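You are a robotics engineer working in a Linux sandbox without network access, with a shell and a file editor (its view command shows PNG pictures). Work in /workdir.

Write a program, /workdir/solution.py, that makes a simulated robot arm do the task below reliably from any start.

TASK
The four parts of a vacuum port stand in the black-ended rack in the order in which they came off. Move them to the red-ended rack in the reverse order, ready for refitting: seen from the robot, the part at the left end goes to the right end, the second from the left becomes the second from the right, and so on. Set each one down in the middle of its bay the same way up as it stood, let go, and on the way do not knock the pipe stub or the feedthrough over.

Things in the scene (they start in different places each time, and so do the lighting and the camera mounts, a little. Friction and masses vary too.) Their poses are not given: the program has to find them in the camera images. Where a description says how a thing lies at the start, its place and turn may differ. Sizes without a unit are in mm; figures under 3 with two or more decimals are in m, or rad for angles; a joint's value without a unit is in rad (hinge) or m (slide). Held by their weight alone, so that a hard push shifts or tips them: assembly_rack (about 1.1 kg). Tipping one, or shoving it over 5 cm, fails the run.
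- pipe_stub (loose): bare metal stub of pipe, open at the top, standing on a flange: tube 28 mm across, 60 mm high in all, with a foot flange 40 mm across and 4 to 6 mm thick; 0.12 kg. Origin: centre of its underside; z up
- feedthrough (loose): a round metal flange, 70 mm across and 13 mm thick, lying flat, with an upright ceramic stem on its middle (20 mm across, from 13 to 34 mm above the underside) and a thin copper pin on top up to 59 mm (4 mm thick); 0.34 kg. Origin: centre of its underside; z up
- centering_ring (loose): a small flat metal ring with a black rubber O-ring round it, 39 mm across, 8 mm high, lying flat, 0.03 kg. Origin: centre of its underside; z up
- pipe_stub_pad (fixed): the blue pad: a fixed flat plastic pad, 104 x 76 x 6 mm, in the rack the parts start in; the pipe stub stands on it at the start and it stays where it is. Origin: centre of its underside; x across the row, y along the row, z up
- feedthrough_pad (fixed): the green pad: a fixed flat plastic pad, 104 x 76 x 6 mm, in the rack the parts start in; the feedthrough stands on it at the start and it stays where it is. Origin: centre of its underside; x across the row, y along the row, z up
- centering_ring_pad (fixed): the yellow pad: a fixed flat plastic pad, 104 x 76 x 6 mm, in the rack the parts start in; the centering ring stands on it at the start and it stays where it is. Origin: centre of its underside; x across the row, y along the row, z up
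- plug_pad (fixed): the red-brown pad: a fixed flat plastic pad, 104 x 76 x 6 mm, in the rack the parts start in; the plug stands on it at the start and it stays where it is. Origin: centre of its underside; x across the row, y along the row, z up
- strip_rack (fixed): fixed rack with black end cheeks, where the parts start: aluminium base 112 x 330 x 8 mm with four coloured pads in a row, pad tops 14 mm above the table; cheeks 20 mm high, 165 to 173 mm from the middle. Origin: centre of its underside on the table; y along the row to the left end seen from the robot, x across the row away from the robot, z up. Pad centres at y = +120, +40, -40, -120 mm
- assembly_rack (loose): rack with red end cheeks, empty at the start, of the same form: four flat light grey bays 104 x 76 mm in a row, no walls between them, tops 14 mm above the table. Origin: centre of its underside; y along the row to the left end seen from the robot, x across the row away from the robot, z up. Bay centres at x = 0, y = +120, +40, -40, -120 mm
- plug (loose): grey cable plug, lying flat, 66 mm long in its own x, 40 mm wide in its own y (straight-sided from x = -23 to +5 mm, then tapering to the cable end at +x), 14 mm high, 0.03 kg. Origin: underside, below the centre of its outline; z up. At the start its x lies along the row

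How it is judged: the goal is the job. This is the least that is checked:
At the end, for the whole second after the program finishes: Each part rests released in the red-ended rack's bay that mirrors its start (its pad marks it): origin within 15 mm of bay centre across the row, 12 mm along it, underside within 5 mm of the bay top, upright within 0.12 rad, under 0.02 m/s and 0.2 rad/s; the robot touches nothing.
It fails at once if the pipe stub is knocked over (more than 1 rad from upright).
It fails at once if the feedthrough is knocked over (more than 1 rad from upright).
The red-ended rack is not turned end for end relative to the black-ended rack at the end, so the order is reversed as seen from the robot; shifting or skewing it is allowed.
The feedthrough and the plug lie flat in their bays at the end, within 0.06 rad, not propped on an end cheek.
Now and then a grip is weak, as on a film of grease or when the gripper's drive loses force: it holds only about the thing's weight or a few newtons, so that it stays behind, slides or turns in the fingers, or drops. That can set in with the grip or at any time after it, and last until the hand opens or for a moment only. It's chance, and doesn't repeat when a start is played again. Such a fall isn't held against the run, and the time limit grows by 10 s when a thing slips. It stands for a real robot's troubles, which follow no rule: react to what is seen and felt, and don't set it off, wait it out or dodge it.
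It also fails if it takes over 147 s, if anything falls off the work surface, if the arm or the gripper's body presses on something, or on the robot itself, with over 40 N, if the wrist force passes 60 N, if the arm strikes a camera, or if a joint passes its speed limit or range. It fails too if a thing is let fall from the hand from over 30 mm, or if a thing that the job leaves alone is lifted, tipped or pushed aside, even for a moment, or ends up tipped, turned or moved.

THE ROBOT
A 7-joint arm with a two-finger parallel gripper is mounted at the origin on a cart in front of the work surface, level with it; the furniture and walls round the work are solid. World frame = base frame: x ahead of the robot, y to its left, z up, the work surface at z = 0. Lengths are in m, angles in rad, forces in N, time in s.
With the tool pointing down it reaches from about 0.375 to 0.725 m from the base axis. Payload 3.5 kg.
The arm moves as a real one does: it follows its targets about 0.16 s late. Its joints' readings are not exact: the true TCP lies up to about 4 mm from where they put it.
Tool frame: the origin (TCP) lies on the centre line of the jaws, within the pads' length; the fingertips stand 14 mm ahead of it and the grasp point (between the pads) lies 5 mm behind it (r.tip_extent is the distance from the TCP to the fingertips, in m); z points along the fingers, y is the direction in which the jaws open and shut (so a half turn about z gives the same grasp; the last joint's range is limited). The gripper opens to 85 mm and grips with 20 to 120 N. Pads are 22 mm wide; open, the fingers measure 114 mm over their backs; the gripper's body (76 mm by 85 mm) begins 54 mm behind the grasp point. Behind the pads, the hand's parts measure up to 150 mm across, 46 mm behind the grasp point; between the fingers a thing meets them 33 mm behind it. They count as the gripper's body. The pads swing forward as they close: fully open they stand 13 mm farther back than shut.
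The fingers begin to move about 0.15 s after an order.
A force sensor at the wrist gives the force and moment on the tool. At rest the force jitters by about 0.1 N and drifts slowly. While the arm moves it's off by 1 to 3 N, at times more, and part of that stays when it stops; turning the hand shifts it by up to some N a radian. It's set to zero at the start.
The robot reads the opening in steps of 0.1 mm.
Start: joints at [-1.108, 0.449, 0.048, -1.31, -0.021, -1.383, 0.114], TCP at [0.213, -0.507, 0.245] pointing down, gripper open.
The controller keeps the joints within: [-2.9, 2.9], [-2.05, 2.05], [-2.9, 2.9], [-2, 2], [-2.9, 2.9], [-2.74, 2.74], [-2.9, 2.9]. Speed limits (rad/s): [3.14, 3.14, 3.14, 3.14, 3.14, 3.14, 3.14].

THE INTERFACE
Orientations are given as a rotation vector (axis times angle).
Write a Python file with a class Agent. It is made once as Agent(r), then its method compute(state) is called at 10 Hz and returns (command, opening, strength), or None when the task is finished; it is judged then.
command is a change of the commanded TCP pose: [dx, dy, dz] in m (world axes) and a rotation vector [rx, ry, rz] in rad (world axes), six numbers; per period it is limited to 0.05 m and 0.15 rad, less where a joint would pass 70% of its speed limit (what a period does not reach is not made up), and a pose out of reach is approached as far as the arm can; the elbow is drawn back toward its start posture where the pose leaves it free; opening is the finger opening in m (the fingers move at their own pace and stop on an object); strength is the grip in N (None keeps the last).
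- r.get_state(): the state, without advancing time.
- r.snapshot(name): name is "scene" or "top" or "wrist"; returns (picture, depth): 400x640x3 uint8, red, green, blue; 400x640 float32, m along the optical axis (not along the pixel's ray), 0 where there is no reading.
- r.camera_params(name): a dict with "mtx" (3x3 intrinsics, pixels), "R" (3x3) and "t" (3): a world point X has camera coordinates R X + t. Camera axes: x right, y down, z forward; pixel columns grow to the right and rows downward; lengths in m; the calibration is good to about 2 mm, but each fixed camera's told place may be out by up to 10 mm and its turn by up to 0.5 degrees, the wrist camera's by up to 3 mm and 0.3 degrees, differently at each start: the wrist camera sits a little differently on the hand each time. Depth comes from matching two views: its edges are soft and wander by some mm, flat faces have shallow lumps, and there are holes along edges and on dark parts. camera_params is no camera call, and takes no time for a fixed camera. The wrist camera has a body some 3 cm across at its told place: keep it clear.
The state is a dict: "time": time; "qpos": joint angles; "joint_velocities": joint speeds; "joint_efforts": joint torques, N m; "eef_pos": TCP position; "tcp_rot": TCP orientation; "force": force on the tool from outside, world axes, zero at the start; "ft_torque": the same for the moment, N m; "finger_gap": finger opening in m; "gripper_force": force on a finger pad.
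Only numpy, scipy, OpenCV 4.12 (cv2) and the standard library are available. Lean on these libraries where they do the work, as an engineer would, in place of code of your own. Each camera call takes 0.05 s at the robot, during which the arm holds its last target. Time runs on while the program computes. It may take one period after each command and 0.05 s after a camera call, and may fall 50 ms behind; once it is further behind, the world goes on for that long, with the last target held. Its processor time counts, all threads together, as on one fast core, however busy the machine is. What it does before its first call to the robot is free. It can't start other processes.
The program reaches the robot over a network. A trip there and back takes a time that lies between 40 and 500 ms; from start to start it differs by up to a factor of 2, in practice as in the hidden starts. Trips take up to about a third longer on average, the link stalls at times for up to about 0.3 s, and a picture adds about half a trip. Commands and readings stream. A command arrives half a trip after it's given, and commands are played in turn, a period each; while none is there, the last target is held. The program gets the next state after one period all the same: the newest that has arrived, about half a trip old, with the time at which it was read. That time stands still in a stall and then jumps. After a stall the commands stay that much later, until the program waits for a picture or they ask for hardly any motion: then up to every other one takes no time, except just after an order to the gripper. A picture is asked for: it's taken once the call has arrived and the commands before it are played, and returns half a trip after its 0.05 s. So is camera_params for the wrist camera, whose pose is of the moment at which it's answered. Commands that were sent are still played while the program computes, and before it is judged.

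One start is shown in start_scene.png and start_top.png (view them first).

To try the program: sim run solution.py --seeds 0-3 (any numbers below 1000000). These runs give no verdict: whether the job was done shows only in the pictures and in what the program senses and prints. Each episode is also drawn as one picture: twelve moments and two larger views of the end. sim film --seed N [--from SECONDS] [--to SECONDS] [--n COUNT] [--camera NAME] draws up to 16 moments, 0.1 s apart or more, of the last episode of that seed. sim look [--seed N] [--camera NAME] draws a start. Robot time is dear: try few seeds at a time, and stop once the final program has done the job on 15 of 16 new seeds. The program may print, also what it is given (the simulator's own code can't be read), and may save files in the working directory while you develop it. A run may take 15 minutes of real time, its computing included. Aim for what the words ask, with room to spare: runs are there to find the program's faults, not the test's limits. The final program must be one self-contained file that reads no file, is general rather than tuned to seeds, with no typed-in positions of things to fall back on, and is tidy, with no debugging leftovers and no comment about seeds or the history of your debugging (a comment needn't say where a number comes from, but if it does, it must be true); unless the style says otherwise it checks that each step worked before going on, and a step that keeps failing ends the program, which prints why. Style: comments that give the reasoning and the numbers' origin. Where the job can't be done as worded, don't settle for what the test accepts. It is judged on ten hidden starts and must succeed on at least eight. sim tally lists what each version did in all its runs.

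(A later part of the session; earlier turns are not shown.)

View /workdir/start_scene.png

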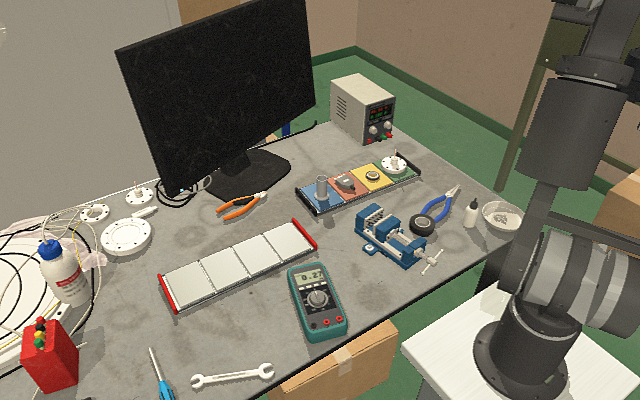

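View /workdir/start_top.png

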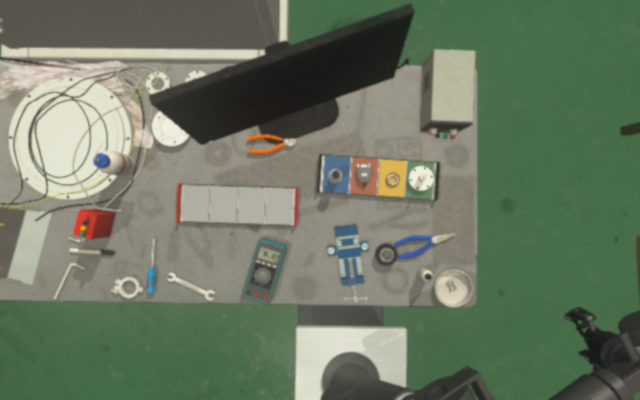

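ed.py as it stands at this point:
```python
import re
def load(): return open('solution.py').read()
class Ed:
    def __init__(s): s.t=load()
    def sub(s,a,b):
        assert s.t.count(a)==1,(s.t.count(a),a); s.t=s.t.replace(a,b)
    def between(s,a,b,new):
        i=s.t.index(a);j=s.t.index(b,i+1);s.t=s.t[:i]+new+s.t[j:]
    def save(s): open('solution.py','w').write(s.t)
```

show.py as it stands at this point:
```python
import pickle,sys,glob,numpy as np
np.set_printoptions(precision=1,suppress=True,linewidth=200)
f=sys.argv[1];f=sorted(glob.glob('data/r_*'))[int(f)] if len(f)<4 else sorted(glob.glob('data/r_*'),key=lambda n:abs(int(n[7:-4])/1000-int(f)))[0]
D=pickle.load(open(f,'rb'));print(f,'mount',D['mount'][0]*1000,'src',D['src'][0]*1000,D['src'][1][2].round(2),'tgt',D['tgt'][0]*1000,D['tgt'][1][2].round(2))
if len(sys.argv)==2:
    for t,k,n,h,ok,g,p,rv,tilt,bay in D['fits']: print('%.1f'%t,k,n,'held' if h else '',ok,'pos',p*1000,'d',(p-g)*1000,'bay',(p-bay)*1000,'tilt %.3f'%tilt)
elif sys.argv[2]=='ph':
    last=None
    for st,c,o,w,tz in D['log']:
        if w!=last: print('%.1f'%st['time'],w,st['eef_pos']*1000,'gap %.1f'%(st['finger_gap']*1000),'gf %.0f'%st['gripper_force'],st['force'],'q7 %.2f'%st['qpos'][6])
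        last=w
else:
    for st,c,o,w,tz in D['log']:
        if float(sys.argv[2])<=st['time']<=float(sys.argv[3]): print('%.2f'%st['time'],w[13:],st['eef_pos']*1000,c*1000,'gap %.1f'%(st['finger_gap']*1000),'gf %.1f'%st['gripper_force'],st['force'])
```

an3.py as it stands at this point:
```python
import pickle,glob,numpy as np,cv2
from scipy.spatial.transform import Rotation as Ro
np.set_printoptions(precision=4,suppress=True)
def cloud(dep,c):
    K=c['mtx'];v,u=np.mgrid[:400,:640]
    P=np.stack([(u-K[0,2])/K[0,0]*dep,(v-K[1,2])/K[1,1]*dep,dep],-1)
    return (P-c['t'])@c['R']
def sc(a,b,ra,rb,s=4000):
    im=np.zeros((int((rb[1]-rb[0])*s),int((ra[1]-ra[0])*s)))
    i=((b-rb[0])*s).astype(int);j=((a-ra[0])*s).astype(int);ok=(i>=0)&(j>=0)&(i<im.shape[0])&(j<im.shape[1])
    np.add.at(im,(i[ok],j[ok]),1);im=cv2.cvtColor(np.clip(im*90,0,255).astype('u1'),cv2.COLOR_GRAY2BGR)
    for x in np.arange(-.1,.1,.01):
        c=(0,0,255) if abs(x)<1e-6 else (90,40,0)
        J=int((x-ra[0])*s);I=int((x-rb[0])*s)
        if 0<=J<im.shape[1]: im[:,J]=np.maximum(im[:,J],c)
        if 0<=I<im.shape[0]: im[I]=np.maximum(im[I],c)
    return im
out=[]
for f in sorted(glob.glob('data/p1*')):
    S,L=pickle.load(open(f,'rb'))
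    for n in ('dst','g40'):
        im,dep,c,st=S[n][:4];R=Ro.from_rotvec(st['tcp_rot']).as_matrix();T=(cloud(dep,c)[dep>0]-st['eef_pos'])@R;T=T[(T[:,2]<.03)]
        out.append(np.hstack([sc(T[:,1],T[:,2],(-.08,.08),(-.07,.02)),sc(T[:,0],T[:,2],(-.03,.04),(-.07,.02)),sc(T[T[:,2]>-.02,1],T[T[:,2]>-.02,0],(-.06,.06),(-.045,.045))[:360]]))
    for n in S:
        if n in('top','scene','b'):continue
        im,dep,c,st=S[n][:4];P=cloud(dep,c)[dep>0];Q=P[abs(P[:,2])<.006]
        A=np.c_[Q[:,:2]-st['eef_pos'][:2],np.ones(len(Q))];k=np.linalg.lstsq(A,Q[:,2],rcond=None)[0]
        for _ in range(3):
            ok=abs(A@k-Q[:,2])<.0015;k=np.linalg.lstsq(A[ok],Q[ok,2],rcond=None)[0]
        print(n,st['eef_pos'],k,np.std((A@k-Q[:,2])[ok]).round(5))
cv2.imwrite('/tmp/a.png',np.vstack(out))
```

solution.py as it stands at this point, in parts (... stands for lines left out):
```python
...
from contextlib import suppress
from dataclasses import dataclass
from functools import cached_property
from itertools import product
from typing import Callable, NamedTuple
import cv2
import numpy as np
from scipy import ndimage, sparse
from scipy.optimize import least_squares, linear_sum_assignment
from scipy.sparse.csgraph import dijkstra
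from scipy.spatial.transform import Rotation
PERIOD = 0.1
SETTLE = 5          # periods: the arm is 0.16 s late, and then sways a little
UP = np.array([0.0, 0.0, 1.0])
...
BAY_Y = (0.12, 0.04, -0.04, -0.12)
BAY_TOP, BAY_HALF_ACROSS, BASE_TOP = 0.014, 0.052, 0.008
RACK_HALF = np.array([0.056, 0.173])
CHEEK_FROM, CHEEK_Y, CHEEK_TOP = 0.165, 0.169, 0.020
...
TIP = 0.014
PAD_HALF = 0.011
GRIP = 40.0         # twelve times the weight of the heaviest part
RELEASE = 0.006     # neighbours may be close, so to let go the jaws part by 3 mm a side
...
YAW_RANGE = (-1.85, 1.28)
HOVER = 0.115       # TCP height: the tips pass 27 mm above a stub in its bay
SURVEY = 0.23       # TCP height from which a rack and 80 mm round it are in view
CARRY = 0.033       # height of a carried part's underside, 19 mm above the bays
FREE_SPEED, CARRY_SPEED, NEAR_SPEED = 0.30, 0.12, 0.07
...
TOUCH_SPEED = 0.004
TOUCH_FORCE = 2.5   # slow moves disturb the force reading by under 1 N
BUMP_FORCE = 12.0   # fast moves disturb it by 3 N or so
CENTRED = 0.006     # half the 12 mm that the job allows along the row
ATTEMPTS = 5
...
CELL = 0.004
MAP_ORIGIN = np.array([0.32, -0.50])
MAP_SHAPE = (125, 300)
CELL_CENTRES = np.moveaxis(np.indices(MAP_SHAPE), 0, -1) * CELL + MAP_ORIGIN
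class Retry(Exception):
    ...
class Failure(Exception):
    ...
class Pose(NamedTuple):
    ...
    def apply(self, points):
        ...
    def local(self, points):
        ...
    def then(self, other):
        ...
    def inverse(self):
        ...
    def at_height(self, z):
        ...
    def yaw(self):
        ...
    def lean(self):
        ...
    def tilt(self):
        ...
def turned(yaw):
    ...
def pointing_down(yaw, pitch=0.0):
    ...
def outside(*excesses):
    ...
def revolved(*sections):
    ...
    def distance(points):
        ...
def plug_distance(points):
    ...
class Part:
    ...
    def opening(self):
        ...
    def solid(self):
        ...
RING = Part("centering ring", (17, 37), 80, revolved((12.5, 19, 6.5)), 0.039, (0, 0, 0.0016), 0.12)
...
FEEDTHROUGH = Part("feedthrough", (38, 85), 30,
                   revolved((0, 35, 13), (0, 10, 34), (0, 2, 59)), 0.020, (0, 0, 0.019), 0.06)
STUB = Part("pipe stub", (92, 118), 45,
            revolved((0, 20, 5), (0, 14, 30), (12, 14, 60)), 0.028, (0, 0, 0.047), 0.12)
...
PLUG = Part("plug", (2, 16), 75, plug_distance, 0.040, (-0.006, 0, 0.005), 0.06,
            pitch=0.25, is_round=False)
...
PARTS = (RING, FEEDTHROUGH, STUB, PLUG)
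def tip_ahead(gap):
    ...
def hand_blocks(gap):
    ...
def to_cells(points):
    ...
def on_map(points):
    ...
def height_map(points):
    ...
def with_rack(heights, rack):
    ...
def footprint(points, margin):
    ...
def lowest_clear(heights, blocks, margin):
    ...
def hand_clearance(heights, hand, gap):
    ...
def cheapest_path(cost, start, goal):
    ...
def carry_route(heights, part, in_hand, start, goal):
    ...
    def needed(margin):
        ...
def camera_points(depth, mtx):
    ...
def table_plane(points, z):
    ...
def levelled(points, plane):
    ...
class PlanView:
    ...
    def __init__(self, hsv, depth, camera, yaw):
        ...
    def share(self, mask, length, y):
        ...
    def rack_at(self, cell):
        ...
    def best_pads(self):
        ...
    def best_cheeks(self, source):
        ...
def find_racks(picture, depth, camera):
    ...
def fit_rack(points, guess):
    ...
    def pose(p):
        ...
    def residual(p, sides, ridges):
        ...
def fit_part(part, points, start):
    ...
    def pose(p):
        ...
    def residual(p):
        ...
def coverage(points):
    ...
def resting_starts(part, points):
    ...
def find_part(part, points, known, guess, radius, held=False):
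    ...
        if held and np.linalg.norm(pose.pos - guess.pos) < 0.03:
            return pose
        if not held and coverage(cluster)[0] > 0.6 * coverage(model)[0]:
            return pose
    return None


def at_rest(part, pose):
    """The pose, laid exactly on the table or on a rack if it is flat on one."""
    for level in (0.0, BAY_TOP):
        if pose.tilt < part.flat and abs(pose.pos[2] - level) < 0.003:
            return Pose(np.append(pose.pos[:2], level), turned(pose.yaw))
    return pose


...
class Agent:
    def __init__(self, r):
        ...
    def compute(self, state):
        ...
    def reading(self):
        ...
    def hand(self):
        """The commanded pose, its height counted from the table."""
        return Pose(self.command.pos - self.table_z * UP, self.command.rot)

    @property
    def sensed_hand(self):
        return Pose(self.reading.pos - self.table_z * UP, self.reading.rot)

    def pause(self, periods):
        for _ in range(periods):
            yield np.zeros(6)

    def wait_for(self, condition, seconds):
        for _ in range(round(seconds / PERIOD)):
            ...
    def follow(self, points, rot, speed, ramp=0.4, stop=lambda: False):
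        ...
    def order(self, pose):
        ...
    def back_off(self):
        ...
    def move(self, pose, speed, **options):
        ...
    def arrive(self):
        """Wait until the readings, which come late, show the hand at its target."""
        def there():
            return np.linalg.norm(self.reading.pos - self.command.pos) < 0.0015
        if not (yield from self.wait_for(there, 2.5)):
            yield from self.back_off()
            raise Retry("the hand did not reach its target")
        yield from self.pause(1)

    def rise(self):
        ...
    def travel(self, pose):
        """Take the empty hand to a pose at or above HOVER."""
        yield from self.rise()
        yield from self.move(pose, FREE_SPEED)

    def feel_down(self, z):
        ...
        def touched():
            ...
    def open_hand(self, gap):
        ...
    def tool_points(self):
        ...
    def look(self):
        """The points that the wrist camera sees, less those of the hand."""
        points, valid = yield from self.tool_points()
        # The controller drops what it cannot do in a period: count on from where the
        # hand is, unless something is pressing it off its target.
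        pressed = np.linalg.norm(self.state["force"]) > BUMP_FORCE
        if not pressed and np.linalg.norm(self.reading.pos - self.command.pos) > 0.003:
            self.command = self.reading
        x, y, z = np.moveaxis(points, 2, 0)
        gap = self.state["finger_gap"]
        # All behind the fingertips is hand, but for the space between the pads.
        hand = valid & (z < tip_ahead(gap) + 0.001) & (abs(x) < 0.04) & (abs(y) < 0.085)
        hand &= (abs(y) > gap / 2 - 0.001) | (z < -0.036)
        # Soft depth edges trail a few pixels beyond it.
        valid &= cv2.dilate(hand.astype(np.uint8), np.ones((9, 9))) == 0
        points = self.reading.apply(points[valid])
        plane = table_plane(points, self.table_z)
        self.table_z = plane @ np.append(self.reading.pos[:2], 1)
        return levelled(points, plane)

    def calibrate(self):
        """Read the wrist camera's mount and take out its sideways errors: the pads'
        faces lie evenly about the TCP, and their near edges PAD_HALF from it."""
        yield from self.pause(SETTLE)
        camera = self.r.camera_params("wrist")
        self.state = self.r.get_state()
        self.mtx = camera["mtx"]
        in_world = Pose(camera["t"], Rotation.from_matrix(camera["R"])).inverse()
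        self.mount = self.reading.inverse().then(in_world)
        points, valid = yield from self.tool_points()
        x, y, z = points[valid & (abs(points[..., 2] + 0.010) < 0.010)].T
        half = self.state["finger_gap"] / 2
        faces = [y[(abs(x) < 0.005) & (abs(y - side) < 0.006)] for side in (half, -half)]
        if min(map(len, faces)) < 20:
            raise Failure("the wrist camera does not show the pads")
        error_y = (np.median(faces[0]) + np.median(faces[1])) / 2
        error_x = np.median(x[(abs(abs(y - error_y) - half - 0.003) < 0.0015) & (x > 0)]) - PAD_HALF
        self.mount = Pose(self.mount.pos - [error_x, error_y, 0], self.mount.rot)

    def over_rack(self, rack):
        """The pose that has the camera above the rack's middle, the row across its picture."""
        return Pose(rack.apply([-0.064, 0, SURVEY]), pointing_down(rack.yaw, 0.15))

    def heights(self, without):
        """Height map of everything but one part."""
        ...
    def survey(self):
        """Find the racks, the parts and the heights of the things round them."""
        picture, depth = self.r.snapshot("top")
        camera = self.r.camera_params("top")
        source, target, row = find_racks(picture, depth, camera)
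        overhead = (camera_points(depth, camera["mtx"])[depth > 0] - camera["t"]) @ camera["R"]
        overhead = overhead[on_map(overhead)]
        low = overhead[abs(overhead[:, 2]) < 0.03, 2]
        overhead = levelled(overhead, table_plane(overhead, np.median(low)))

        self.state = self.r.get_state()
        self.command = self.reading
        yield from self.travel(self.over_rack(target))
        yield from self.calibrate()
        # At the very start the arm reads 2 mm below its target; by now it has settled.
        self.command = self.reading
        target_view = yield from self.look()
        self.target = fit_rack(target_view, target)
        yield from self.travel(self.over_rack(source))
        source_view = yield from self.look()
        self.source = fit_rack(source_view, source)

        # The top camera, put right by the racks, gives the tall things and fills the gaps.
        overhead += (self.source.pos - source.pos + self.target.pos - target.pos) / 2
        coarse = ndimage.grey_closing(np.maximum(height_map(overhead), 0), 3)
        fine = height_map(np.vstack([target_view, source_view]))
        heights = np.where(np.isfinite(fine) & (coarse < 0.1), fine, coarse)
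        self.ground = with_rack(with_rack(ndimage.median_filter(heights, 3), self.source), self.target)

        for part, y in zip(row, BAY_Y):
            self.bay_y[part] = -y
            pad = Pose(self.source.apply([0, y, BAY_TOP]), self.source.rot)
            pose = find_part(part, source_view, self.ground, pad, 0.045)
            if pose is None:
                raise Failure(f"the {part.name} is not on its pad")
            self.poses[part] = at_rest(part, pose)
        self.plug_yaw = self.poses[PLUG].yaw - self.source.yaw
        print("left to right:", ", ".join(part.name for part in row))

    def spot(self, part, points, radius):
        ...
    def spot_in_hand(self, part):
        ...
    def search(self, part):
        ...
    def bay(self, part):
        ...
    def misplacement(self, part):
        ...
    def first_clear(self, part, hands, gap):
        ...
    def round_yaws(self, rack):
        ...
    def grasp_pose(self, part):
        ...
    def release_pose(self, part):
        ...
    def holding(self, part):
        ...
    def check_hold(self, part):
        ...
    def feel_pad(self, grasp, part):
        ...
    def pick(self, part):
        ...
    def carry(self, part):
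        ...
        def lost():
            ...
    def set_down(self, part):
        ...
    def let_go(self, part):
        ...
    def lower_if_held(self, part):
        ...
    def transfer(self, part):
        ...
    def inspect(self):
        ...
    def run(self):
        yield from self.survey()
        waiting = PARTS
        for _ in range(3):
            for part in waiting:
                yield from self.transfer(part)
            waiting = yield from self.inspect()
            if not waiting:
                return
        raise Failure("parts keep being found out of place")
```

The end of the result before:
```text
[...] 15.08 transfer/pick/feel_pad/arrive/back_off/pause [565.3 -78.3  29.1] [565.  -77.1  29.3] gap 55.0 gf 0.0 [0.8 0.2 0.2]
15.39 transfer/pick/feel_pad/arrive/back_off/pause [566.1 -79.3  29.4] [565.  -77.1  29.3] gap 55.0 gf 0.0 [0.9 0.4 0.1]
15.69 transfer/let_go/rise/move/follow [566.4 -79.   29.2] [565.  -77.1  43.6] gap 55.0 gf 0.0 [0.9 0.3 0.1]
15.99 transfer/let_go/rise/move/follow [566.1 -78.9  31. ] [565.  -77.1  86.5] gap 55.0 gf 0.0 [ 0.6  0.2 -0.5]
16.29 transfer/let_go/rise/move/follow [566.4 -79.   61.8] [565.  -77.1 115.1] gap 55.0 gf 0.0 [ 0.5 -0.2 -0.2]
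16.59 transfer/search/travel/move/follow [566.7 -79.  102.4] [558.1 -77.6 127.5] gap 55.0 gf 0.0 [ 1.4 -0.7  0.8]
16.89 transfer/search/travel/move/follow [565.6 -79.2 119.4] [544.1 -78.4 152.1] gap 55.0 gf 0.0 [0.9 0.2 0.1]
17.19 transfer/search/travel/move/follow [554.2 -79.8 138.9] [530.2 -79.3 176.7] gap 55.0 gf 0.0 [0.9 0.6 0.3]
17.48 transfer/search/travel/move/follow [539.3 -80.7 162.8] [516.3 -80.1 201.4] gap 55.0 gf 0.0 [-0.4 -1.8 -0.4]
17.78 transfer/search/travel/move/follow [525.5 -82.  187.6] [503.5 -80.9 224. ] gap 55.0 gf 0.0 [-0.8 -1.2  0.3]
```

```bash
cd /workdir; cat > an6.py <<'E'
exec(open('an3.py').read().split('out=[]')[0])
from solution import *
out=[]
fs=sorted(glob.glob('data/r_*'))
for f in fs:
    D=pickle.load(open(f,'rb'));n,(im,dep),st,m,tz,w=D['shots'][1];dep=dep.astype('f4')
    print(f,m[0]*1000,m[1],D['mount'][0]*1000)
    T=Pose(m[0],Rotation.from_rotvec(m[1])).apply(camera_points(dep,D['cams']['wrist']['mtx'])[dep>0]);T=T[abs(T[:,2]+.01)<.01]
    out.append(sc(T[:,1],T[:,0],(-.05,.05),(-.02,.02),6000))
g=cv2.resize(cv2.applyColorMap(np.clip(D['ground']/.07*255,0,255).astype('u1'),cv2.COLORMAP_BONE),None,fx=4,fy=4,interpolation=0)[::-1,::-1]
cv2.imwrite('/tmp/a.png',np.vstack([np.hstack(out[i:i+2]) for i in(0,2,4)]+[g]))
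for st,c,o,w,tz in D['log'][:60:2]: print(round(st['time'],1),st['qpos'].round(2),st['joint_velocities'].round(2))
E
python3 an6.py
```

View /tmp/a.png

```text
data/r_1799224075249.pkl [  83.7817   17.7788 -128.8601] [-0.2612 -0.2603  1.5554] [  83.0293   18.472  -131.4231]
data/r_1799224367367.pkl [  83.7784   17.7715 -128.8594] [-0.2612 -0.2603  1.5554] [  85.4713   15.63   -127.5164]
data/r_1799224560322.pkl [  83.7609   17.731  -128.8582] [-0.2613 -0.2603  1.5553] [  85.7006   17.8027 -127.2846]
data/r_1799224861077.pkl [  83.7761   17.7758 -128.866 ] [-0.2612 -0.2603  1.5555] [  84.9922   18.3431 -130.0016]
data/r_1799225381096.pkl [  83.8187   17.9132 -128.8539] [-0.2612 -0.2602  1.5557] [  85.4113   18.1523 -126.2073]
data/r_1799226277325.pkl [  83.7415   17.7162 -128.8774] [-0.2612 -0.2602  1.5554] [  89.0483   16.5297 -128.2182]
0.0 [-1.11  0.45  0.05 -1.31 -0.02 -1.38  0.11] [ 0.  0.  0. -0.  0.  0.  0.]
0.4 [-1.11  0.45  0.05 -1.32 -0.02 -1.38  0.11] [ 0.05 -0.08 -0.01 -0.12  0.    0.04 -0.01]
0.6 [-1.08  0.41  0.05 -1.37 -0.02 -1.36  0.11] [ 0.22 -0.33 -0.01 -0.47  0.03  0.18 -0.03]
0.8 [-1.01  0.31  0.05 -1.51 -0.01 -1.31  0.1 ] [ 0.4  -0.52  0.   -0.7   0.04  0.24 -0.  ]
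1.0 [-0.93  0.21  0.05 -1.64 -0.   -1.27  0.11] [ 0.46 -0.5   0.07 -0.63  0.03  0.18  0.08]
1.2 [-0.83  0.12  0.07 -1.75  0.   -1.24  0.14] [ 0.47 -0.45  0.12 -0.53  0.03  0.14  0.16]
1.4 [-0.74  0.04  0.1  -1.85  0.01 -1.22  0.18] [ 0.52 -0.4   0.18 -0.44  0.03  0.1   0.26]
1.6 [-0.63 -0.03  0.14 -1.92  0.01 -1.2   0.23] [ 0.59 -0.32  0.19 -0.33  0.03  0.08  0.33]
1.8 [-0.48 -0.09  0.16 -1.98  0.02 -1.19  0.32] [ 0.92 -0.16 -0.06 -0.17 -0.    0.07  0.44]
2.0 [-0.25 -0.1   0.12 -2.    0.   -1.17  0.42] [ 1.21  0.   -0.28 -0.02 -0.09  0.07  0.52]
2.2 [-0.05 -0.1   0.1  -2.   -0.01 -1.16  0.52] [ 0.72  0.06  0.11 -0.   -0.07  0.07  0.46]
2.4 [ 0.06 -0.08  0.15 -1.99 -0.03 -1.14  0.6 ] [ 0.48  0.15  0.32  0.1  -0.08  0.07  0.39]
2.4 [ 0.07 -0.07  0.16 -1.98 -0.03 -1.14  0.61] [ 0.47  0.16  0.33  0.12 -0.09  0.07  0.39]
2.8 [ 0.17 -0.02  0.23 -1.94 -0.06 -1.13  0.69] [ 0.28  0.2   0.21  0.18 -0.08  0.04  0.2 ]
3.0 [ 0.24  0.04  0.28 -1.89 -0.09 -1.12  0.74] [ 0.4   0.34  0.23  0.33 -0.19  0.    0.25]
3.2 [ 0.32  0.11  0.32 -1.81 -0.13 -1.13  0.79] [ 0.38  0.41  0.18  0.44 -0.23 -0.05  0.18]
3.4 [ 0.39  0.2   0.35 -1.71 -0.18 -1.14  0.82] [ 0.35  0.46  0.14  0.53 -0.25 -0.11  0.09]
3.6 [ 0.46  0.28  0.37 -1.61 -0.22 -1.16  0.83] [ 0.25  0.31  0.11  0.39 -0.15 -0.09  0.  ]
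3.8 [ 0.49  0.32  0.36 -1.57 -0.23 -1.17  0.82] [ 0.14  0.09 -0.12  0.12 -0.01 -0.03 -0.04]
4.2 [ 0.54  0.33  0.3  -1.54 -0.22 -1.18  0.8 ] [ 0.08  0.01 -0.07  0.02  0.03 -0.   -0.02]
4.5 [ 0.55  0.33  0.29 -1.54 -0.21 -1.18  0.8 ] [ 0.09  0.01 -0.1   0.02  0.03  0.01 -0.03]
4.7 [ 0.57  0.34  0.27 -1.53 -0.2  -1.17  0.79] [ 0.08  0.02 -0.09  0.03  0.04  0.   -0.03]
5.0 [ 0.59  0.34  0.24 -1.53 -0.2  -1.17  0.79] [ 0.03  0.01 -0.06  0.01  0.02  0.   -0.01]
5.2 [ 0.6   0.34  0.22 -1.53 -0.19 -1.17  0.78] [ 0.06  0.01 -0.09  0.02  0.03  0.   -0.02]
5.5 [ 0.62  0.35  0.2  -1.52 -0.18 -1.17  0.77] [ 0.02  0.   -0.02  0.    0.01 -0.   -0.  ]
5.7 [ 0.62  0.34  0.19 -1.53 -0.17 -1.17  0.75] [-0.07 -0.08 -0.13 -0.13  0.08  0.06 -0.22]
5.9 [ 0.59  0.31  0.15 -1.57 -0.15 -1.15  0.68] [-0.26 -0.2  -0.22 -0.27  0.16  0.13 -0.54]
6.1 [ 0.52  0.27  0.1  -1.62 -0.11 -1.12  0.55] [-0.37 -0.18 -0.25 -0.24  0.18  0.11 -0.69]
6.3 [ 0.45  0.24  0.05 -1.66 -0.08 -1.1   0.41] [-0.41 -0.11 -0.24 -0.14  0.18  0.07 -0.74]
6.5 [ 0.35  0.23 -0.   -1.68 -0.04 -1.09  0.25] [-0.46 -0.02 -0.22 -0.02  0.17  0.03 -0.78]
```

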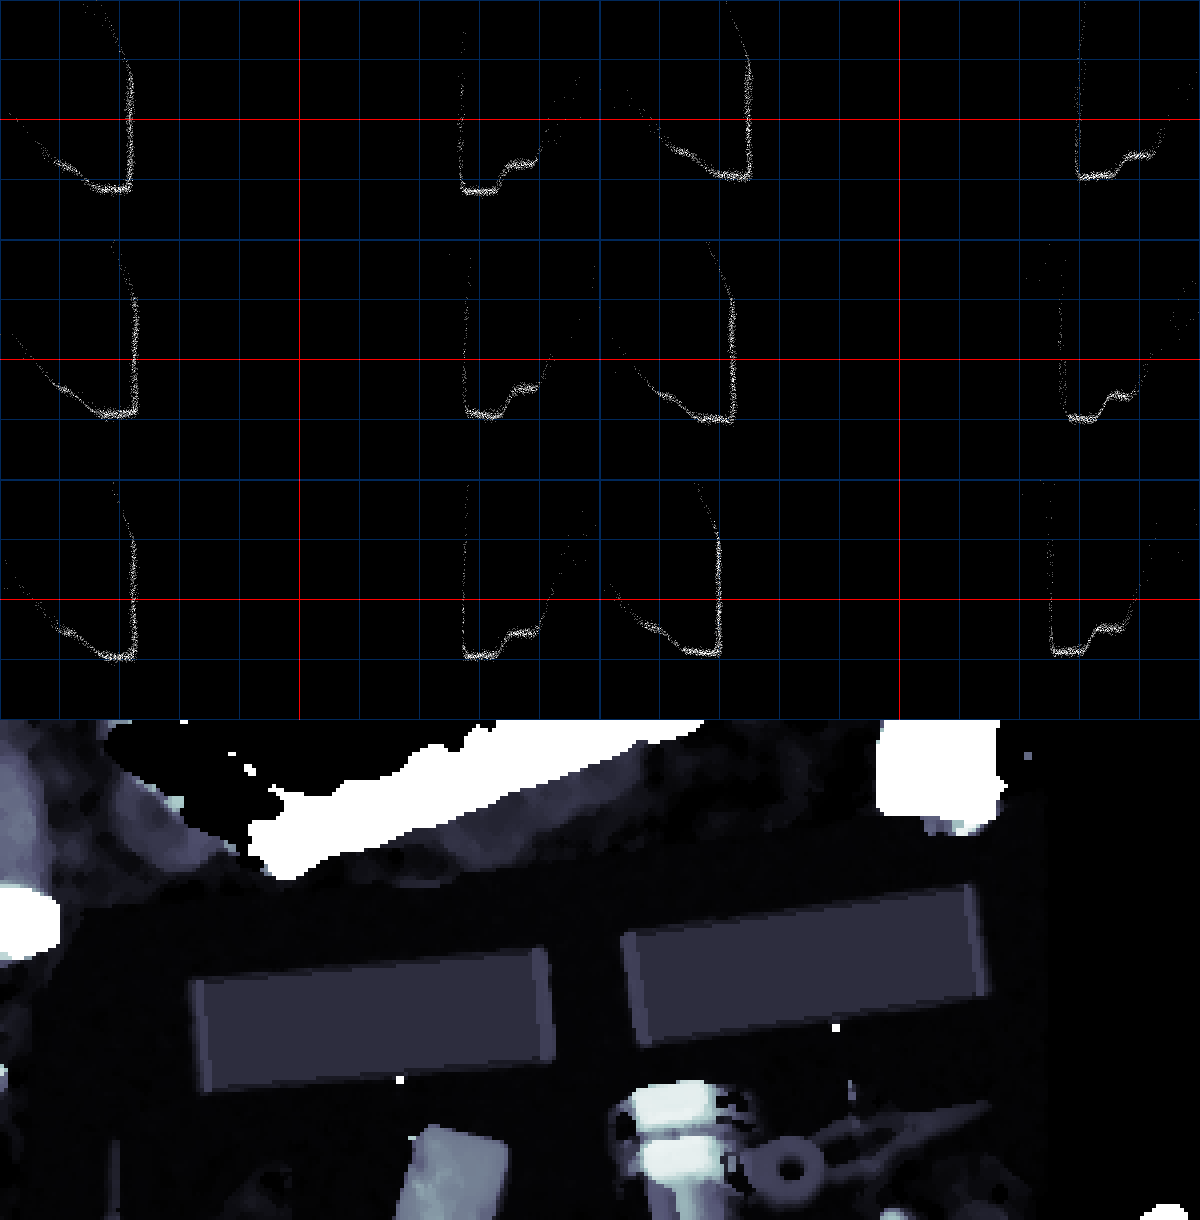

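```bash
cd /workdir; cat > e11.py <<'E'
from ed import *
e=Ed()
e.sub('''def at_rest(''','''def mount_error(points, gap):
    """How far sideways the wrist camera misplaces things, from its points in the tool
    frame: the pads' near edges lie PAD_HALF from the TCP, their faces evenly about it."""
    x, y, z = points.T
    pads = (abs(z + 0.010) < 0.010) & (x > 0) & (abs(abs(y) - gap / 2) < 0.012)
    if pads.sum() < 100:
        raise Failure("the wrist camera does not show the pads")
    # The edge is the nearest surface, and each face the innermost on its side.
    edge = np.median(x[pads & (x > np.percentile(x[pads], 95) - 0.002)])
    left, right = (np.percentile(side * y[pads & (side * y > 0) & (x > edge - 0.008)], 5) for side in (1, -1))
    error = np.array([edge - PAD_HALF, (left - right) / 2, 0.0])
    # The mount is out by at most 3 mm and 0.3 degrees, which is 4 mm at the pads.
    if abs(left + right - gap) > 0.003 or abs(error).max() > 0.005:
        raise Failure("the pads are not where the wrist camera should see them")
    return error


def at_rest(''')
e.between('    def calibrate','    def over_rack','''    def calibrate(self):
        """Read the wrist camera's mount, and put it right by the sight of the pads."""
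        yield from self.pause(SETTLE)
        camera = self.r.camera_params("wrist")
        self.state = self.r.get_state()
        self.mtx = camera["mtx"]
        in_world = Pose(camera["t"], Rotation.from_matrix(camera["R"])).inverse()
        self.mount = self.reading.inverse().then(in_world)
        points, valid = yield from self.tool_points()
        self.mount = Pose(self.mount.pos - mount_error(points[valid], self.state["finger_gap"]), self.mount.rot)

''')
e.between("        # The controller drops what","        # Soft depth edges trail",'''        # The controller drops what it cannot do in a period. If the hand is further from
        # its target than its 2 mm of sway, count on from where it is.
        if self.off_target > 0.004 and not self.pressed:
            self.command = self.reading
        x, y, z = np.moveaxis(points, 2, 0)
        gap = self.state["finger_gap"]
        hand = valid & (abs(x) < 0.04) & (abs(y) < 0.085)
        if self.opening > 0:
            hand &= z < TIP + 0.010
        else:
            # A gripped part shows ahead of the fingertips and between the pads.
            hand &= (z < tip_ahead(gap) + 0.001) & ((abs(y) > gap / 2 - 0.001) | (z < -0.036))
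''')
e.sub('''    def pause(self''','''    @property
    def off_target(self):
        return np.linalg.norm(self.reading.pos - self.command.pos)

    @property
    def pressed(self):
        """Whether something holds the hand back. In the air, the upward force reads 1 N or less."""
        return self.state["force"][2] > 4 or np.linalg.norm(self.state["force"]) > BUMP_FORCE

    def pause(self''')
e.between("        def there():","    def rise",'''        if (yield from self.wait_for(lambda: self.off_target < 0.0015, 2.0)):
            yield from self.pause(1)
        elif self.off_target < 0.005 and not self.pressed:
            # At rest, free and a little off: order what is missing.
            target, self.command = self.command, self.reading
            yield self.order(target)
            yield from self.pause(SETTLE)
        else:
            yield from self.back_off()
            raise Retry("the hand did not reach its target")

''')
e.sub('''        yield from self.move(pose, FREE_SPEED)
''','''        # A straight line may cut so near the base that the elbow meets its limit; keep it
        # 0.48 m out, the 0.375 m of least reach and room for the hand to lean.
        points = np.linspace(self.hand.pos, pose.pos, 20)
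        radii = np.linalg.norm(points[:, :2], axis=1, keepdims=True)
        points[:, :2] *= np.maximum(1, min(0.48, radii[0, 0], radii[-1, 0]) / radii)
        yield from self.follow(points[1:], pose.rot, FREE_SPEED)
''')
e.sub('''by now it has settled.
        self.command = self.reading
''','''by now that has passed.
        self.command = self.command.at_height(self.reading.pos[2])
''')
e.sub("        for _ in range(3):\n","        for _ in range(2):\n")
e.save()
E
python3 e11.py; cat > off5.py <<'E'
import pickle,glob,numpy as np
from solution import *
np.set_printoptions(precision=1,suppress=True)
for f in sorted(glob.glob('data/r_*')):
    D=pickle.load(open(f,'rb'));m=D['shots'][1][3];M=Pose(m[0],Rotation.from_rotvec(m[1]));print('old',(m[0]-D['mount'][0])[:2]*1000,end=' new ')
    for k in(1,2,3):
        dep=D['shots'][k][1][1].astype('f4');T=M.apply(camera_points(dep,D['cams']['wrist']['mtx'])[dep>0]);e=mount_error(T,.055);print(e[:2]*1000,end='')
    w=0
    for sx in(-.004,.004):
        for sy in(-.004,.004):
            for sz in (-.004,.004): w=max(w,abs(mount_error(T-e+[sx,sy,sz],.055)-[sx,sy,0]).max())
    print(' worst when shifted by 4 mm: %.1f'%(w*1000))
E
python3 off5.py;  cat solution.py tail_log.py > dev.py; sim run dev.py --seeds 2001; python3 show.py -1
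```

```text
old [ 0.8 -0.7] new [ 0.6 -0.6][ 0.6 -0.4][ 0.7 -0.5] worst when shifted by 4 mm: 0.1
old [-1.7  2.1] new [-1.8  2.2][-1.7  2.5][-1.8  2.4] worst when shifted by 4 mm: 0.0
old [-1.9 -0.1] new [-2.1  0.2][-2.1  0.2][-2.1  0.2] worst when shifted by 4 mm: 0.1
old [-1.2 -0.6] new [-1.3  0. ][-1.2 -0.1][-1.1  0.1] worst when shifted by 4 mm: 0.4
old [-1.6 -0.2] new [-1.7 -0. ][-1.7 -0. ][-1.7  0.1] worst when shifted by 4 mm: 0.1
old [-5.3  1.2] new [-2.4 -2.3][-2.4 -2.3][-2.4 -2.4] worst when shifted by 4 mm: 0.2
seed 2001: ran (77.38 s, 0.7 s of it while the program computed)
  peaks (forces smoothed over 0.04 s; joint_speed as a share of its limit): {'wrist_N': 17.74, 'joint_speed': 0.52}
  printed:
    left to right: pipe stub, centering ring, feedthrough, plug
    27.5 s, centering ring: in its bay, 0.5 mm from the middle
    43.7 s, feedthrough: in its bay, 0.0 mm from the middle
    55.4 s, pipe stub: in its bay, 1.0 mm from the middle
    73.4 s, plug: in its bay, 0.9 mm from the middle
    mm from the middles of the bays: centering ring 1.0, feedthrough 1.2, pipe stub 0.5, plug 1.8
    done at 75.8 s
    log 1799226579
seed 2001 drawn, picture: /workdir/pics/film_29_2001.png
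1 run
data/r_1799226579786.pkl mount [  86.1   20.  -127.4] src [ 570.5 -112.1    0. ] 0.15 tgt [515.4 322.    0. ] 0.09
10.9 4 centering ring  True pos [559.4 -73.3  14. ] d [-0.4 -1.   0. ] bay [  40.5 -355.5    0. ] tilt 0.000
18.1 5 centering ring held True pos [559.1 -72.   32.6] d [-0.3  1.4 -0.4] bay [  40.2 -354.1   18.6] tilt 0.037
23.2 6 centering ring held True pos [518.3 281.7  34.1] d [-0.6 -0.4  0.4] bay [-0.6 -0.4 20.1] tilt 0.031
27.5 7 centering ring  True pos [519.3 281.8  14. ] d [ 0.4 -0.3  0. ] bay [ 0.4 -0.3  0. ] tilt 0.000
30.1 8 feedthrough  True pos [ 573.7 -155.7   14. ] d [0.1 1.1 0. ] bay [  62.2 -517.5    0. ] tilt 0.000
33.1 9 feedthrough held True pos [ 573.9 -155.4   32.3] d [ 0.2  0.3 -0.7] bay [  62.4 -517.2   18.3] tilt 0.006
39.5 10 feedthrough held True pos [510.8 361.2  33.4] d [-0.8 -0.6  0.1] bay [-0.8 -0.6 19.4] tilt 0.004
43.7 11 feedthrough  True pos [511.6 361.8  14. ] d [0. 0. 0.] bay [0. 0. 0.] tilt 0.000
45.8 12 pipe stub  True pos [548.5   4.5  14. ] d [1.3 0.8 0. ] bay [  22.2 -198.     0. ] tilt 0.000
48.9 13 pipe stub held True pos [548.4   4.8  32.9] d [-0.1  0.3 -0.1] bay [  22.1 -197.7   18.9] tilt 0.023
51.7 14 pipe stub held True pos [525.6 202.5  33.6] d [-0.7 -0.   0.1] bay [-0.7 -0.  19.6] tilt 0.030
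55.4 15 pipe stub  True pos [526.6 201.6  14. ] d [ 0.3 -0.9  0. ] bay [ 0.3 -0.9  0. ] tilt 0.000
58.0 16 plug  True pos [ 590.7 -230.    14. ] d [0.2 1.5 0. ] bay [  86.5 -671.5    0. ] tilt 0.000
61.3 17 plug held True pos [ 590.1 -230.    33.3] d [-0.5 -0.   0.3] bay [  86.  -671.5   19.3] tilt 0.012
69.1 18 plug held True pos [503.6 441.2  32.9] d [-0.5 -0.2 -0.6] bay [-0.5 -0.2 18.9] tilt 0.009
73.4 19 plug  True pos [505.  441.9  14. ] d [0.8 0.4 0. ] bay [0.8 0.4 0. ] tilt 0.000
75.9 20 centering ring  True pos [518.7 283.   14. ] d [-0.6  1.2  0. ] bay [-0.3  0.9  0. ] tilt 0.000
75.9 20 feedthrough  True pos [511.4 363.   14. ] d [-0.1  1.2  0. ] bay [-0.3  1.2  0. ] tilt 0.000
75.9 20 pipe stub  True pos [526.4 202.9  14. ] d [-0.2  1.3  0. ] bay [0.1 0.4 0. ] tilt 0.000
75.9 20 plug  True pos [504.7 443.2  14. ] d [-0.3  1.3  0. ] bay [0.2 1.7 0. ] tilt 0.000
```

```bash
cd /workdir; md5sum solution.py; sim run solution.py --seeds 3000-3003 | grep -v "in its bay,"
```

```text
f2df514ac58f868ffe55e4a079069b64  solution.py
seed 3000: ran (73.27 s, 0.53 s of it while the program computed)
  peaks (forces smoothed over 0.04 s; joint_speed as a share of its limit): {'wrist_N': 11.21, 'joint_speed': 0.53}
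  printed:
    left to right: feedthrough, pipe stub, centering ring, plug
    mm from the middles of the bays: centering ring 1.4, feedthrough 0.4, pipe stub 2.1, plug 1.8
    done at 71.7 s
seed 3001: ran (75.22 s, 0.63 s of it while the program computed)
  peaks (forces smoothed over 0.04 s; joint_speed as a share of its limit): {'wrist_N': 7.69, 'joint_speed': 0.58}
  printed:
    left to right: pipe stub, feedthrough, centering ring, plug
    mm from the middles of the bays: centering ring 0.8, feedthrough 0.6, pipe stub 0.9, plug 2.2
    done at 73.7 s
seed 3002: ran (71.98 s, 0.57 s of it while the program computed)
  peaks (forces smoothed over 0.04 s; joint_speed as a share of its limit): {'wrist_N': 17.78, 'joint_speed': 0.51}
  printed:
    left to right: pipe stub, feedthrough, centering ring, plug
    mm from the middles of the bays: centering ring 1.0, feedthrough 1.0, pipe stub 1.5, plug 1.0
    done at 70.4 s
seed 3003: ran (76.85 s, 0.64 s of it while the program computed)
  peaks (forces smoothed over 0.04 s; joint_speed as a share of its limit): {'wrist_N': 7.95, 'joint_speed': 0.45}
  printed:
    left to right: pipe stub, centering ring, plug, feedthrough
    mm from the middles of the bays: centering ring 1.4, feedthrough 1.6, pipe stub 1.1, plug 0.8
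    done at 75.2 s
seed 3000 drawn, picture: /workdir/pics/film_33_3000.png
seed 3001 drawn, picture: /workdir/pics/film_33_3001.png
seed 3002 drawn, picture: /workdir/pics/film_33_3002.png
seed 3003 drawn, picture: /workdir/pics/film_33_3003.png
4 run
```

```bash
cd /workdir; sim run solution.py --seeds 3004-3009 | grep -v "in its bay,"
```

```text
seed 3004: ran (74.58 s, 0.64 s of it while the program computed)
  peaks (forces smoothed over 0.04 s; joint_speed as a share of its limit): {'wrist_N': 12.08, 'joint_speed': 0.29}
  printed:
    left to right: pipe stub, feedthrough, centering ring, plug
    mm from the middles of the bays: centering ring 0.5, feedthrough 1.1, pipe stub 1.7, plug 1.4
    done at 73.0 s
seed 3005: ran (88.43 s, 0.57 s of it while the program computed)
  peaks (forces smoothed over 0.04 s; joint_speed as a share of its limit): {'wrist_N': 12.03, 'joint_speed': 0.56}
  printed:
    left to right: centering ring, pipe stub, plug, feedthrough
    18.2 s, centering ring: it has left the fingers
    mm from the middles of the bays: centering ring 2.6, feedthrough 1.6, pipe stub 1.0, plug 1.4
    done at 86.8 s
seed 3006: ran (75.34 s, 0.53 s of it while the program computed)
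  peaks (forces smoothed over 0.04 s; joint_speed as a share of its limit): {'wrist_N': 11.69, 'joint_speed': 0.57}
  printed:
    left to right: feedthrough, pipe stub, plug, centering ring
    mm from the middles of the bays: centering ring 1.6, feedthrough 1.0, pipe stub 1.7, plug 1.1
    done at 73.7 s
seed 3007: ran (90.98 s, 0.94 s of it while the program computed)
  peaks (forces smoothed over 0.04 s; joint_speed as a share of its limit): {'wrist_N': 7.83, 'joint_speed': 0.53}
  printed:
    left to right: feedthrough, pipe stub, plug, centering ring
    59.3 s, plug: it has left the fingers
    67.5 s, plug: it has left the fingers
    mm from the middles of the bays: centering ring 1.5, feedthrough 1.2, pipe stub 0.5, plug 2.7
    done at 89.4 s
seed 3008: ran (72.23 s, 0.6 s of it while the program computed)
  peaks (forces smoothed over 0.04 s; joint_speed as a share of its limit): {'wrist_N': 13.1, 'joint_speed': 0.34}
  printed:
    left to right: centering ring, pipe stub, feedthrough, plug
    mm from the middles of the bays: centering ring 1.7, feedthrough 1.8, pipe stub 3.5, plug 2.5
    done at 70.7 s
seed 3009: ran (71.65 s, 0.75 s of it while the program computed)
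  peaks (forces smoothed over 0.04 s; joint_speed as a share of its limit): {'wrist_N': 7.98, 'joint_speed': 0.38}
  printed:
    left to right: plug, centering ring, feedthrough, pipe stub
    mm from the middles of the bays: centering ring 1.6, feedthrough 0.9, pipe stub 1.4, plug 2.4
    done at 70.0 s
seed 3004 drawn, picture: /workdir/pics/film_39_3004.png
seed 3005 drawn, picture: /workdir/pics/film_39_3005.png
seed 3006 drawn, picture: /workdir/pics/film_39_3006.png
seed 3007 drawn, picture: /workdir/pics/film_39_3007.png
seed 3008 drawn, picture: /workdir/pics/film_39_3008.png
seed 3009 drawn, picture: /workdir/pics/film_39_3009.png
6 run
```

```bash
cd /workdir; sim run solution.py --seeds 3010-3015 | grep -v "in its bay,"; sim film --seed 3007 --from 57.5 --to 68 --n 16 --camera wrist; python3 -c "
import cv2,glob,numpy as np
t=[]
for s in range(3000,3016):
    im=cv2.imread(sorted(glob.glob(f'pics/film_*_{s}.png'))[-1]);a=im[675+70:675+250,70:500];b=cv2.resize(im[675+100:675+280,600+110:600+470],(360,180));x=np.hstack([a,b]);cv2.putText(x,str(s),(4,16),0,.6,(0,255,255),2);t.append(x)
cv2.imwrite('/tmp/a.png',np.vstack([np.hstack(t[i:i+2]) for i in range(0,16,2)]))"
```

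View /tmp/a.png

```text
seed 3010: ran (75.38 s, 0.72 s of it while the program computed)
  peaks (forces smoothed over 0.04 s; joint_speed as a share of its limit): {'wrist_N': 10.19, 'joint_speed': 0.48}
  printed:
    left to right: centering ring, plug, feedthrough, pipe stub
    mm from the middles of the bays: centering ring 0.9, feedthrough 1.3, pipe stub 0.9, plug 1.8
    done at 73.5 s
seed 3011: ran (86.4 s, 0.57 s of it while the program computed)
  peaks (forces smoothed over 0.04 s; joint_speed as a share of its limit): {'wrist_N': 9.66, 'joint_speed': 0.45}
  printed:
    left to right: pipe stub, centering ring, plug, feedthrough
    30.1 s, feedthrough: it slid in the fingers
    mm from the middles of the bays: centering ring 1.3, feedthrough 0.2, pipe stub 2.0, plug 0.4
    done at 84.7 s
seed 3012: ran (88.85 s, 0.76 s of it while the program computed)
  peaks (forces smoothed over 0.04 s; joint_speed as a share of its limit): {'wrist_N': 10.4, 'joint_speed': 0.49}
  printed:
    left to right: plug, feedthrough, centering ring, pipe stub
    48.0 s, pipe stub: it slid in the fingers
    mm from the middles of the bays: centering ring 2.4, feedthrough 2.0, pipe stub 2.1, plug 1.9
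    done at 87.3 s
seed 3013: ran (72.66 s, 0.61 s of it while the program computed)
  peaks (forces smoothed over 0.04 s; joint_speed as a share of its limit): {'wrist_N': 10.1, 'joint_speed': 0.51}
  printed:
    left to right: pipe stub, centering ring, feedthrough, plug
    mm from the middles of the bays: centering ring 0.4, feedthrough 0.9, pipe stub 0.8, plug 1.1
    done at 71.1 s
seed 3014: ran (73.98 s, 0.57 s of it while the program computed)
  peaks (forces smoothed over 0.04 s; joint_speed as a share of its limit): {'wrist_N': 7.84, 'joint_speed': 0.47}
  printed:
    left to right: plug, pipe stub, centering ring, feedthrough
    mm from the middles of the bays: centering ring 2.0, feedthrough 2.5, pipe stub 1.1, plug 1.5
    done at 72.4 s
seed 3015: ran (72.91 s, 0.68 s of it while the program computed)
  peaks (forces smoothed over 0.04 s; joint_speed as a share of its limit): {'wrist_N': 12.73, 'joint_speed': 0.53}
  printed:
    left to right: feedthrough, pipe stub, centering ring, plug
    mm from the middles of the bays: centering ring 1.0, feedthrough 1.8, pipe stub 1.5, plug 1.4
    done at 71.3 s
seed 3010 drawn, picture: /workdir/pics/film_45_3010.png
seed 3011 drawn, picture: /workdir/pics/film_45_3011.png
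seed 3012 drawn, picture: /workdir/pics/film_45_3012.png
seed 3013 drawn, picture: /workdir/pics/film_45_3013.png
seed 3014 drawn, picture: /workdir/pics/film_45_3014.png
seed 3015 drawn, picture: /workdir/pics/film_45_3015.png
6 run
picture: /workdir/pics/part_4_3007.png
```

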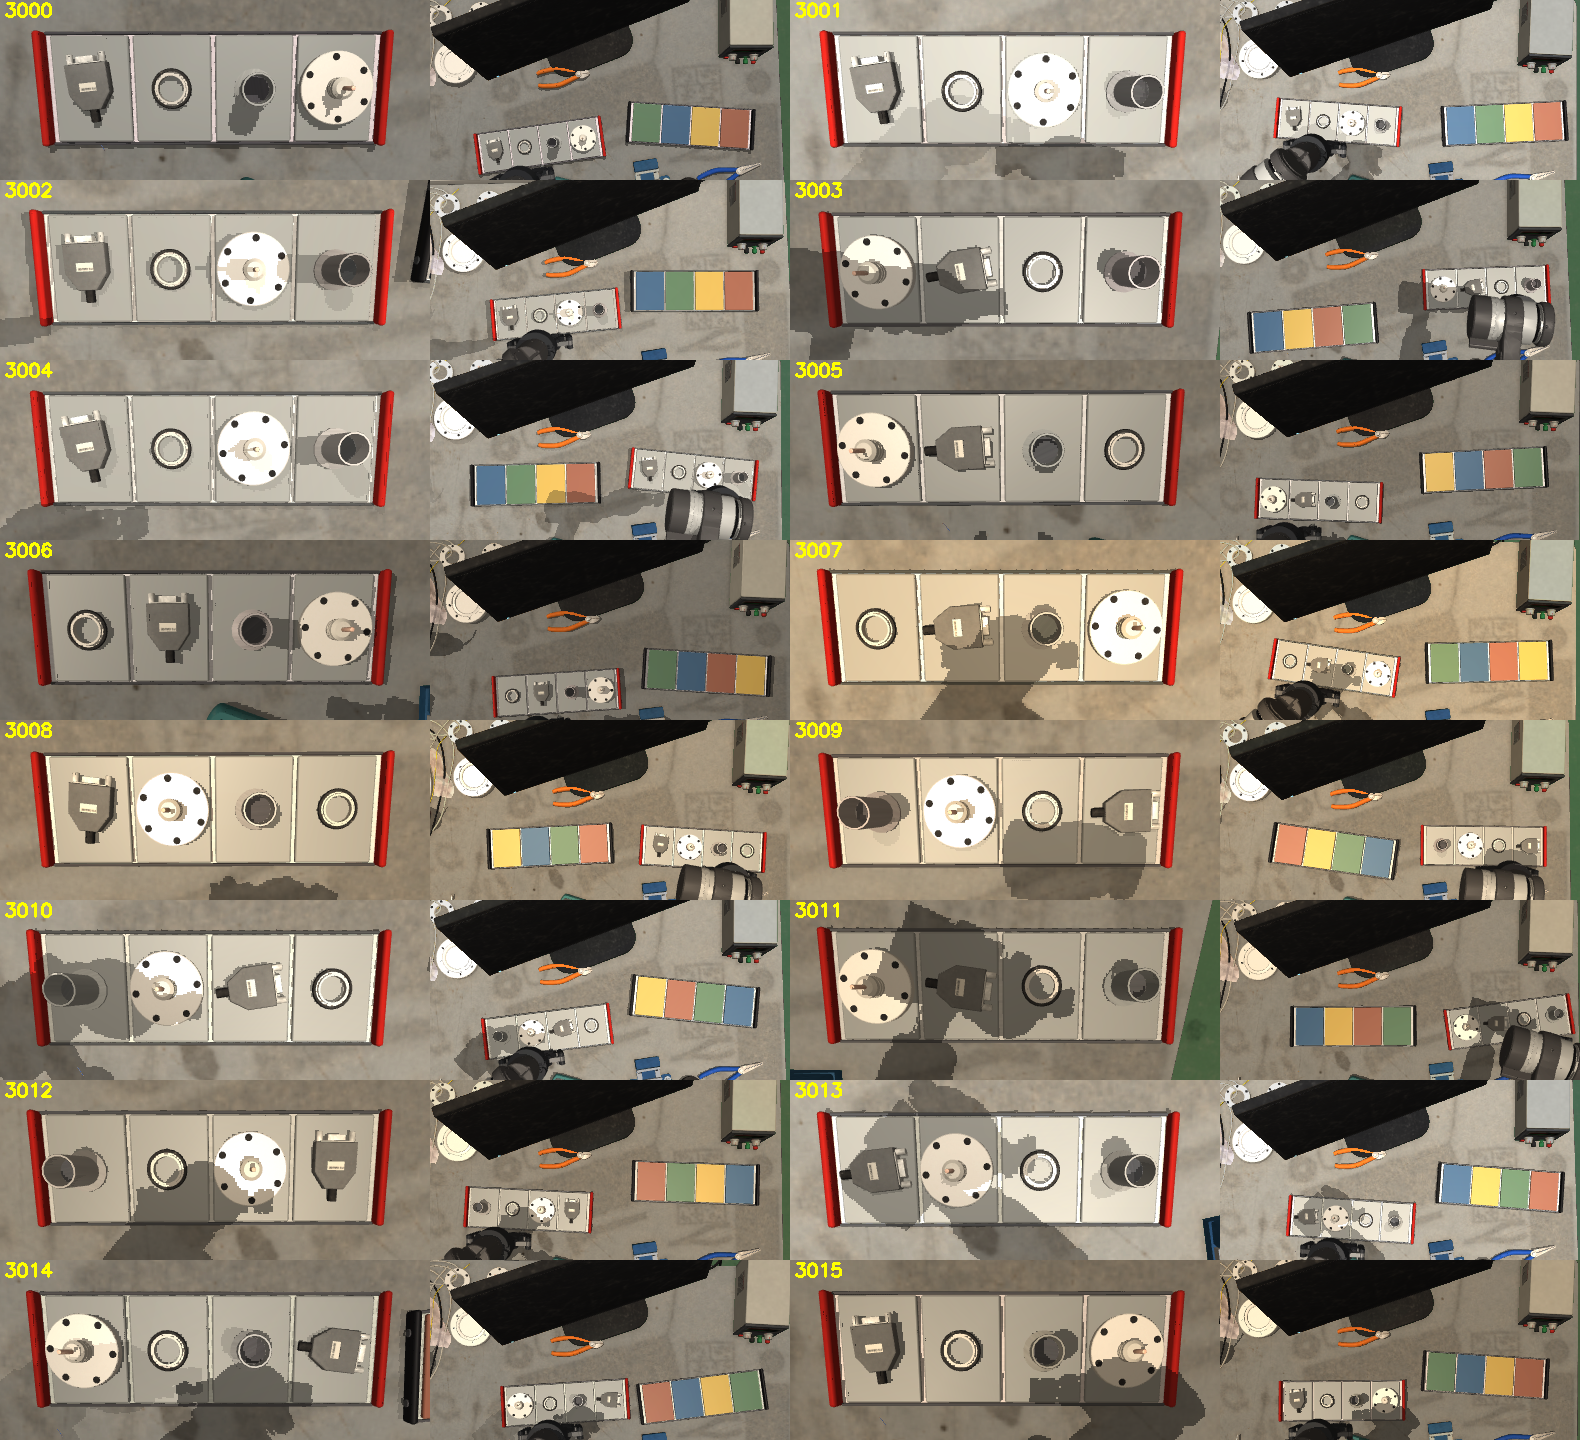

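View /workdir/pics/part_4_3007.png

```bash
cd /workdir; sim tally; mkdir -p /tmp/scratch; mv an?.py e?.py e1?.py ed.py off*.py probe?.py tail_*.py dev.py drop.py short.py show.py route.py data /tmp/scratch/; rm -rf __pycache__; md5sum solution.py; grep -n -i "seed\|open(\|pickle" solution.py; ls
```

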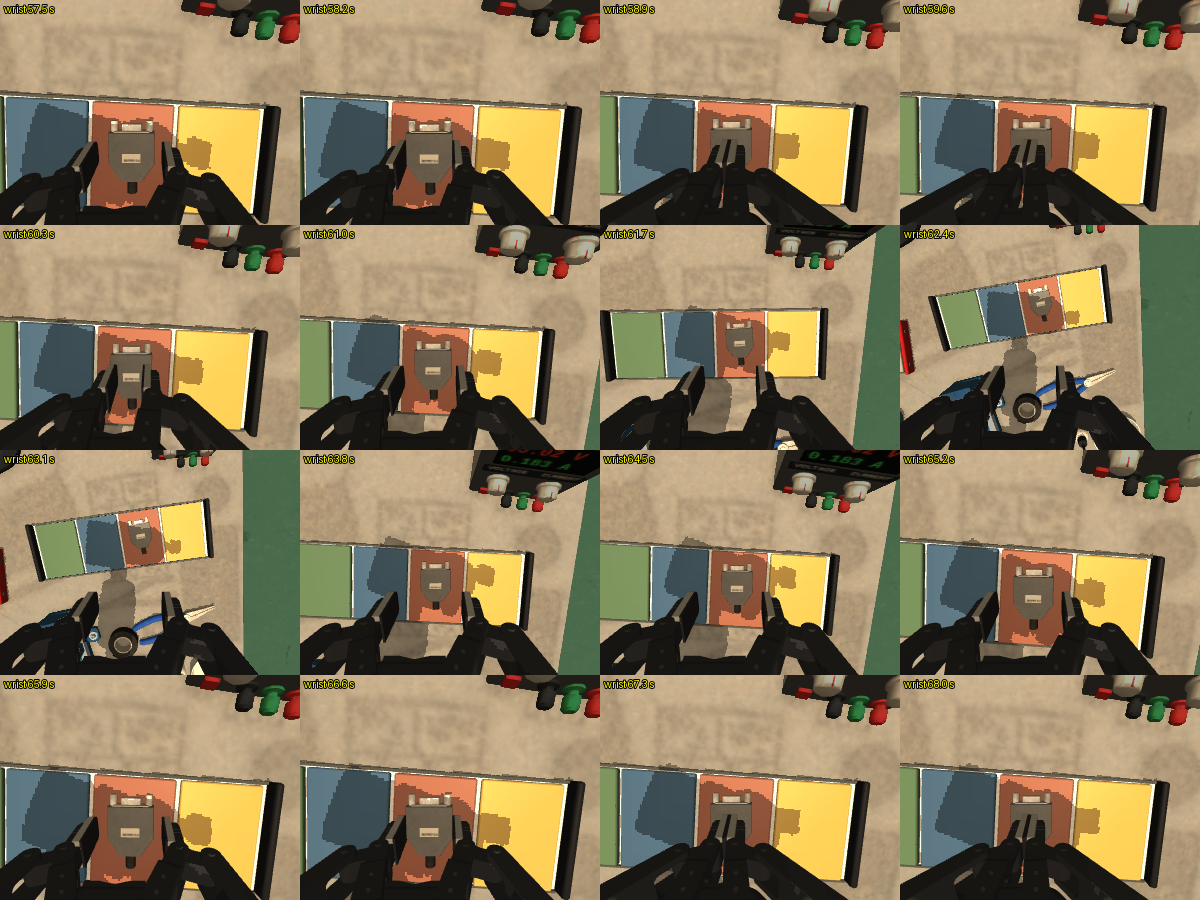

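```text
version 1, probe0.py: 2 runs, on seeds 1-2; peak wrist force 0 N, highest fall 0 mm
version 2, probe1.py: 2 runs, on seeds 1-2; peak wrist force 16 N, highest fall 0 mm
version 3, dev.py: 2 runs, on seeds 1-2; peak wrist force 9 N, highest fall 0 mm
version 4, dev.py: 6 runs, on seeds 3-8; peak wrist force 14 N, highest fall 0 mm
version 5, drop.py: 3 runs, on seeds 10-12; peak wrist force 30 N, highest fall 13 mm
version 6, drop.py: 3 runs, on seeds 12-14; peak wrist force 37 N, highest fall 20 mm
version 7, dev.py: 4 runs, on seeds 102,130,145,155; peak wrist force 19 N, highest fall 0 mm
version 8, offs.py: 1 runs, on seeds 110; peak wrist force 13 N, highest fall 0 mm
version 9, solution.py: 4 runs, on seeds 2000-2003; peak wrist force 14 N, highest fall 0 mm
version 10, short.py: 1 runs, on seeds 2001; peak wrist force 13 N, highest fall 0 mm
version 11, dev.py: 1 runs, on seeds 2001; peak wrist force 18 N, highest fall 0 mm
version 12, solution.py as it stands: 16 runs, on seeds 3000-3015; peak wrist force 18 N, highest fall 0 mm
f2df514ac58f868ffe55e4a079069b64  solution.py
pics
solution.py
start_scene.png
start_top.png
mv: cannot stat 'ed.py': No such file or directory
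```

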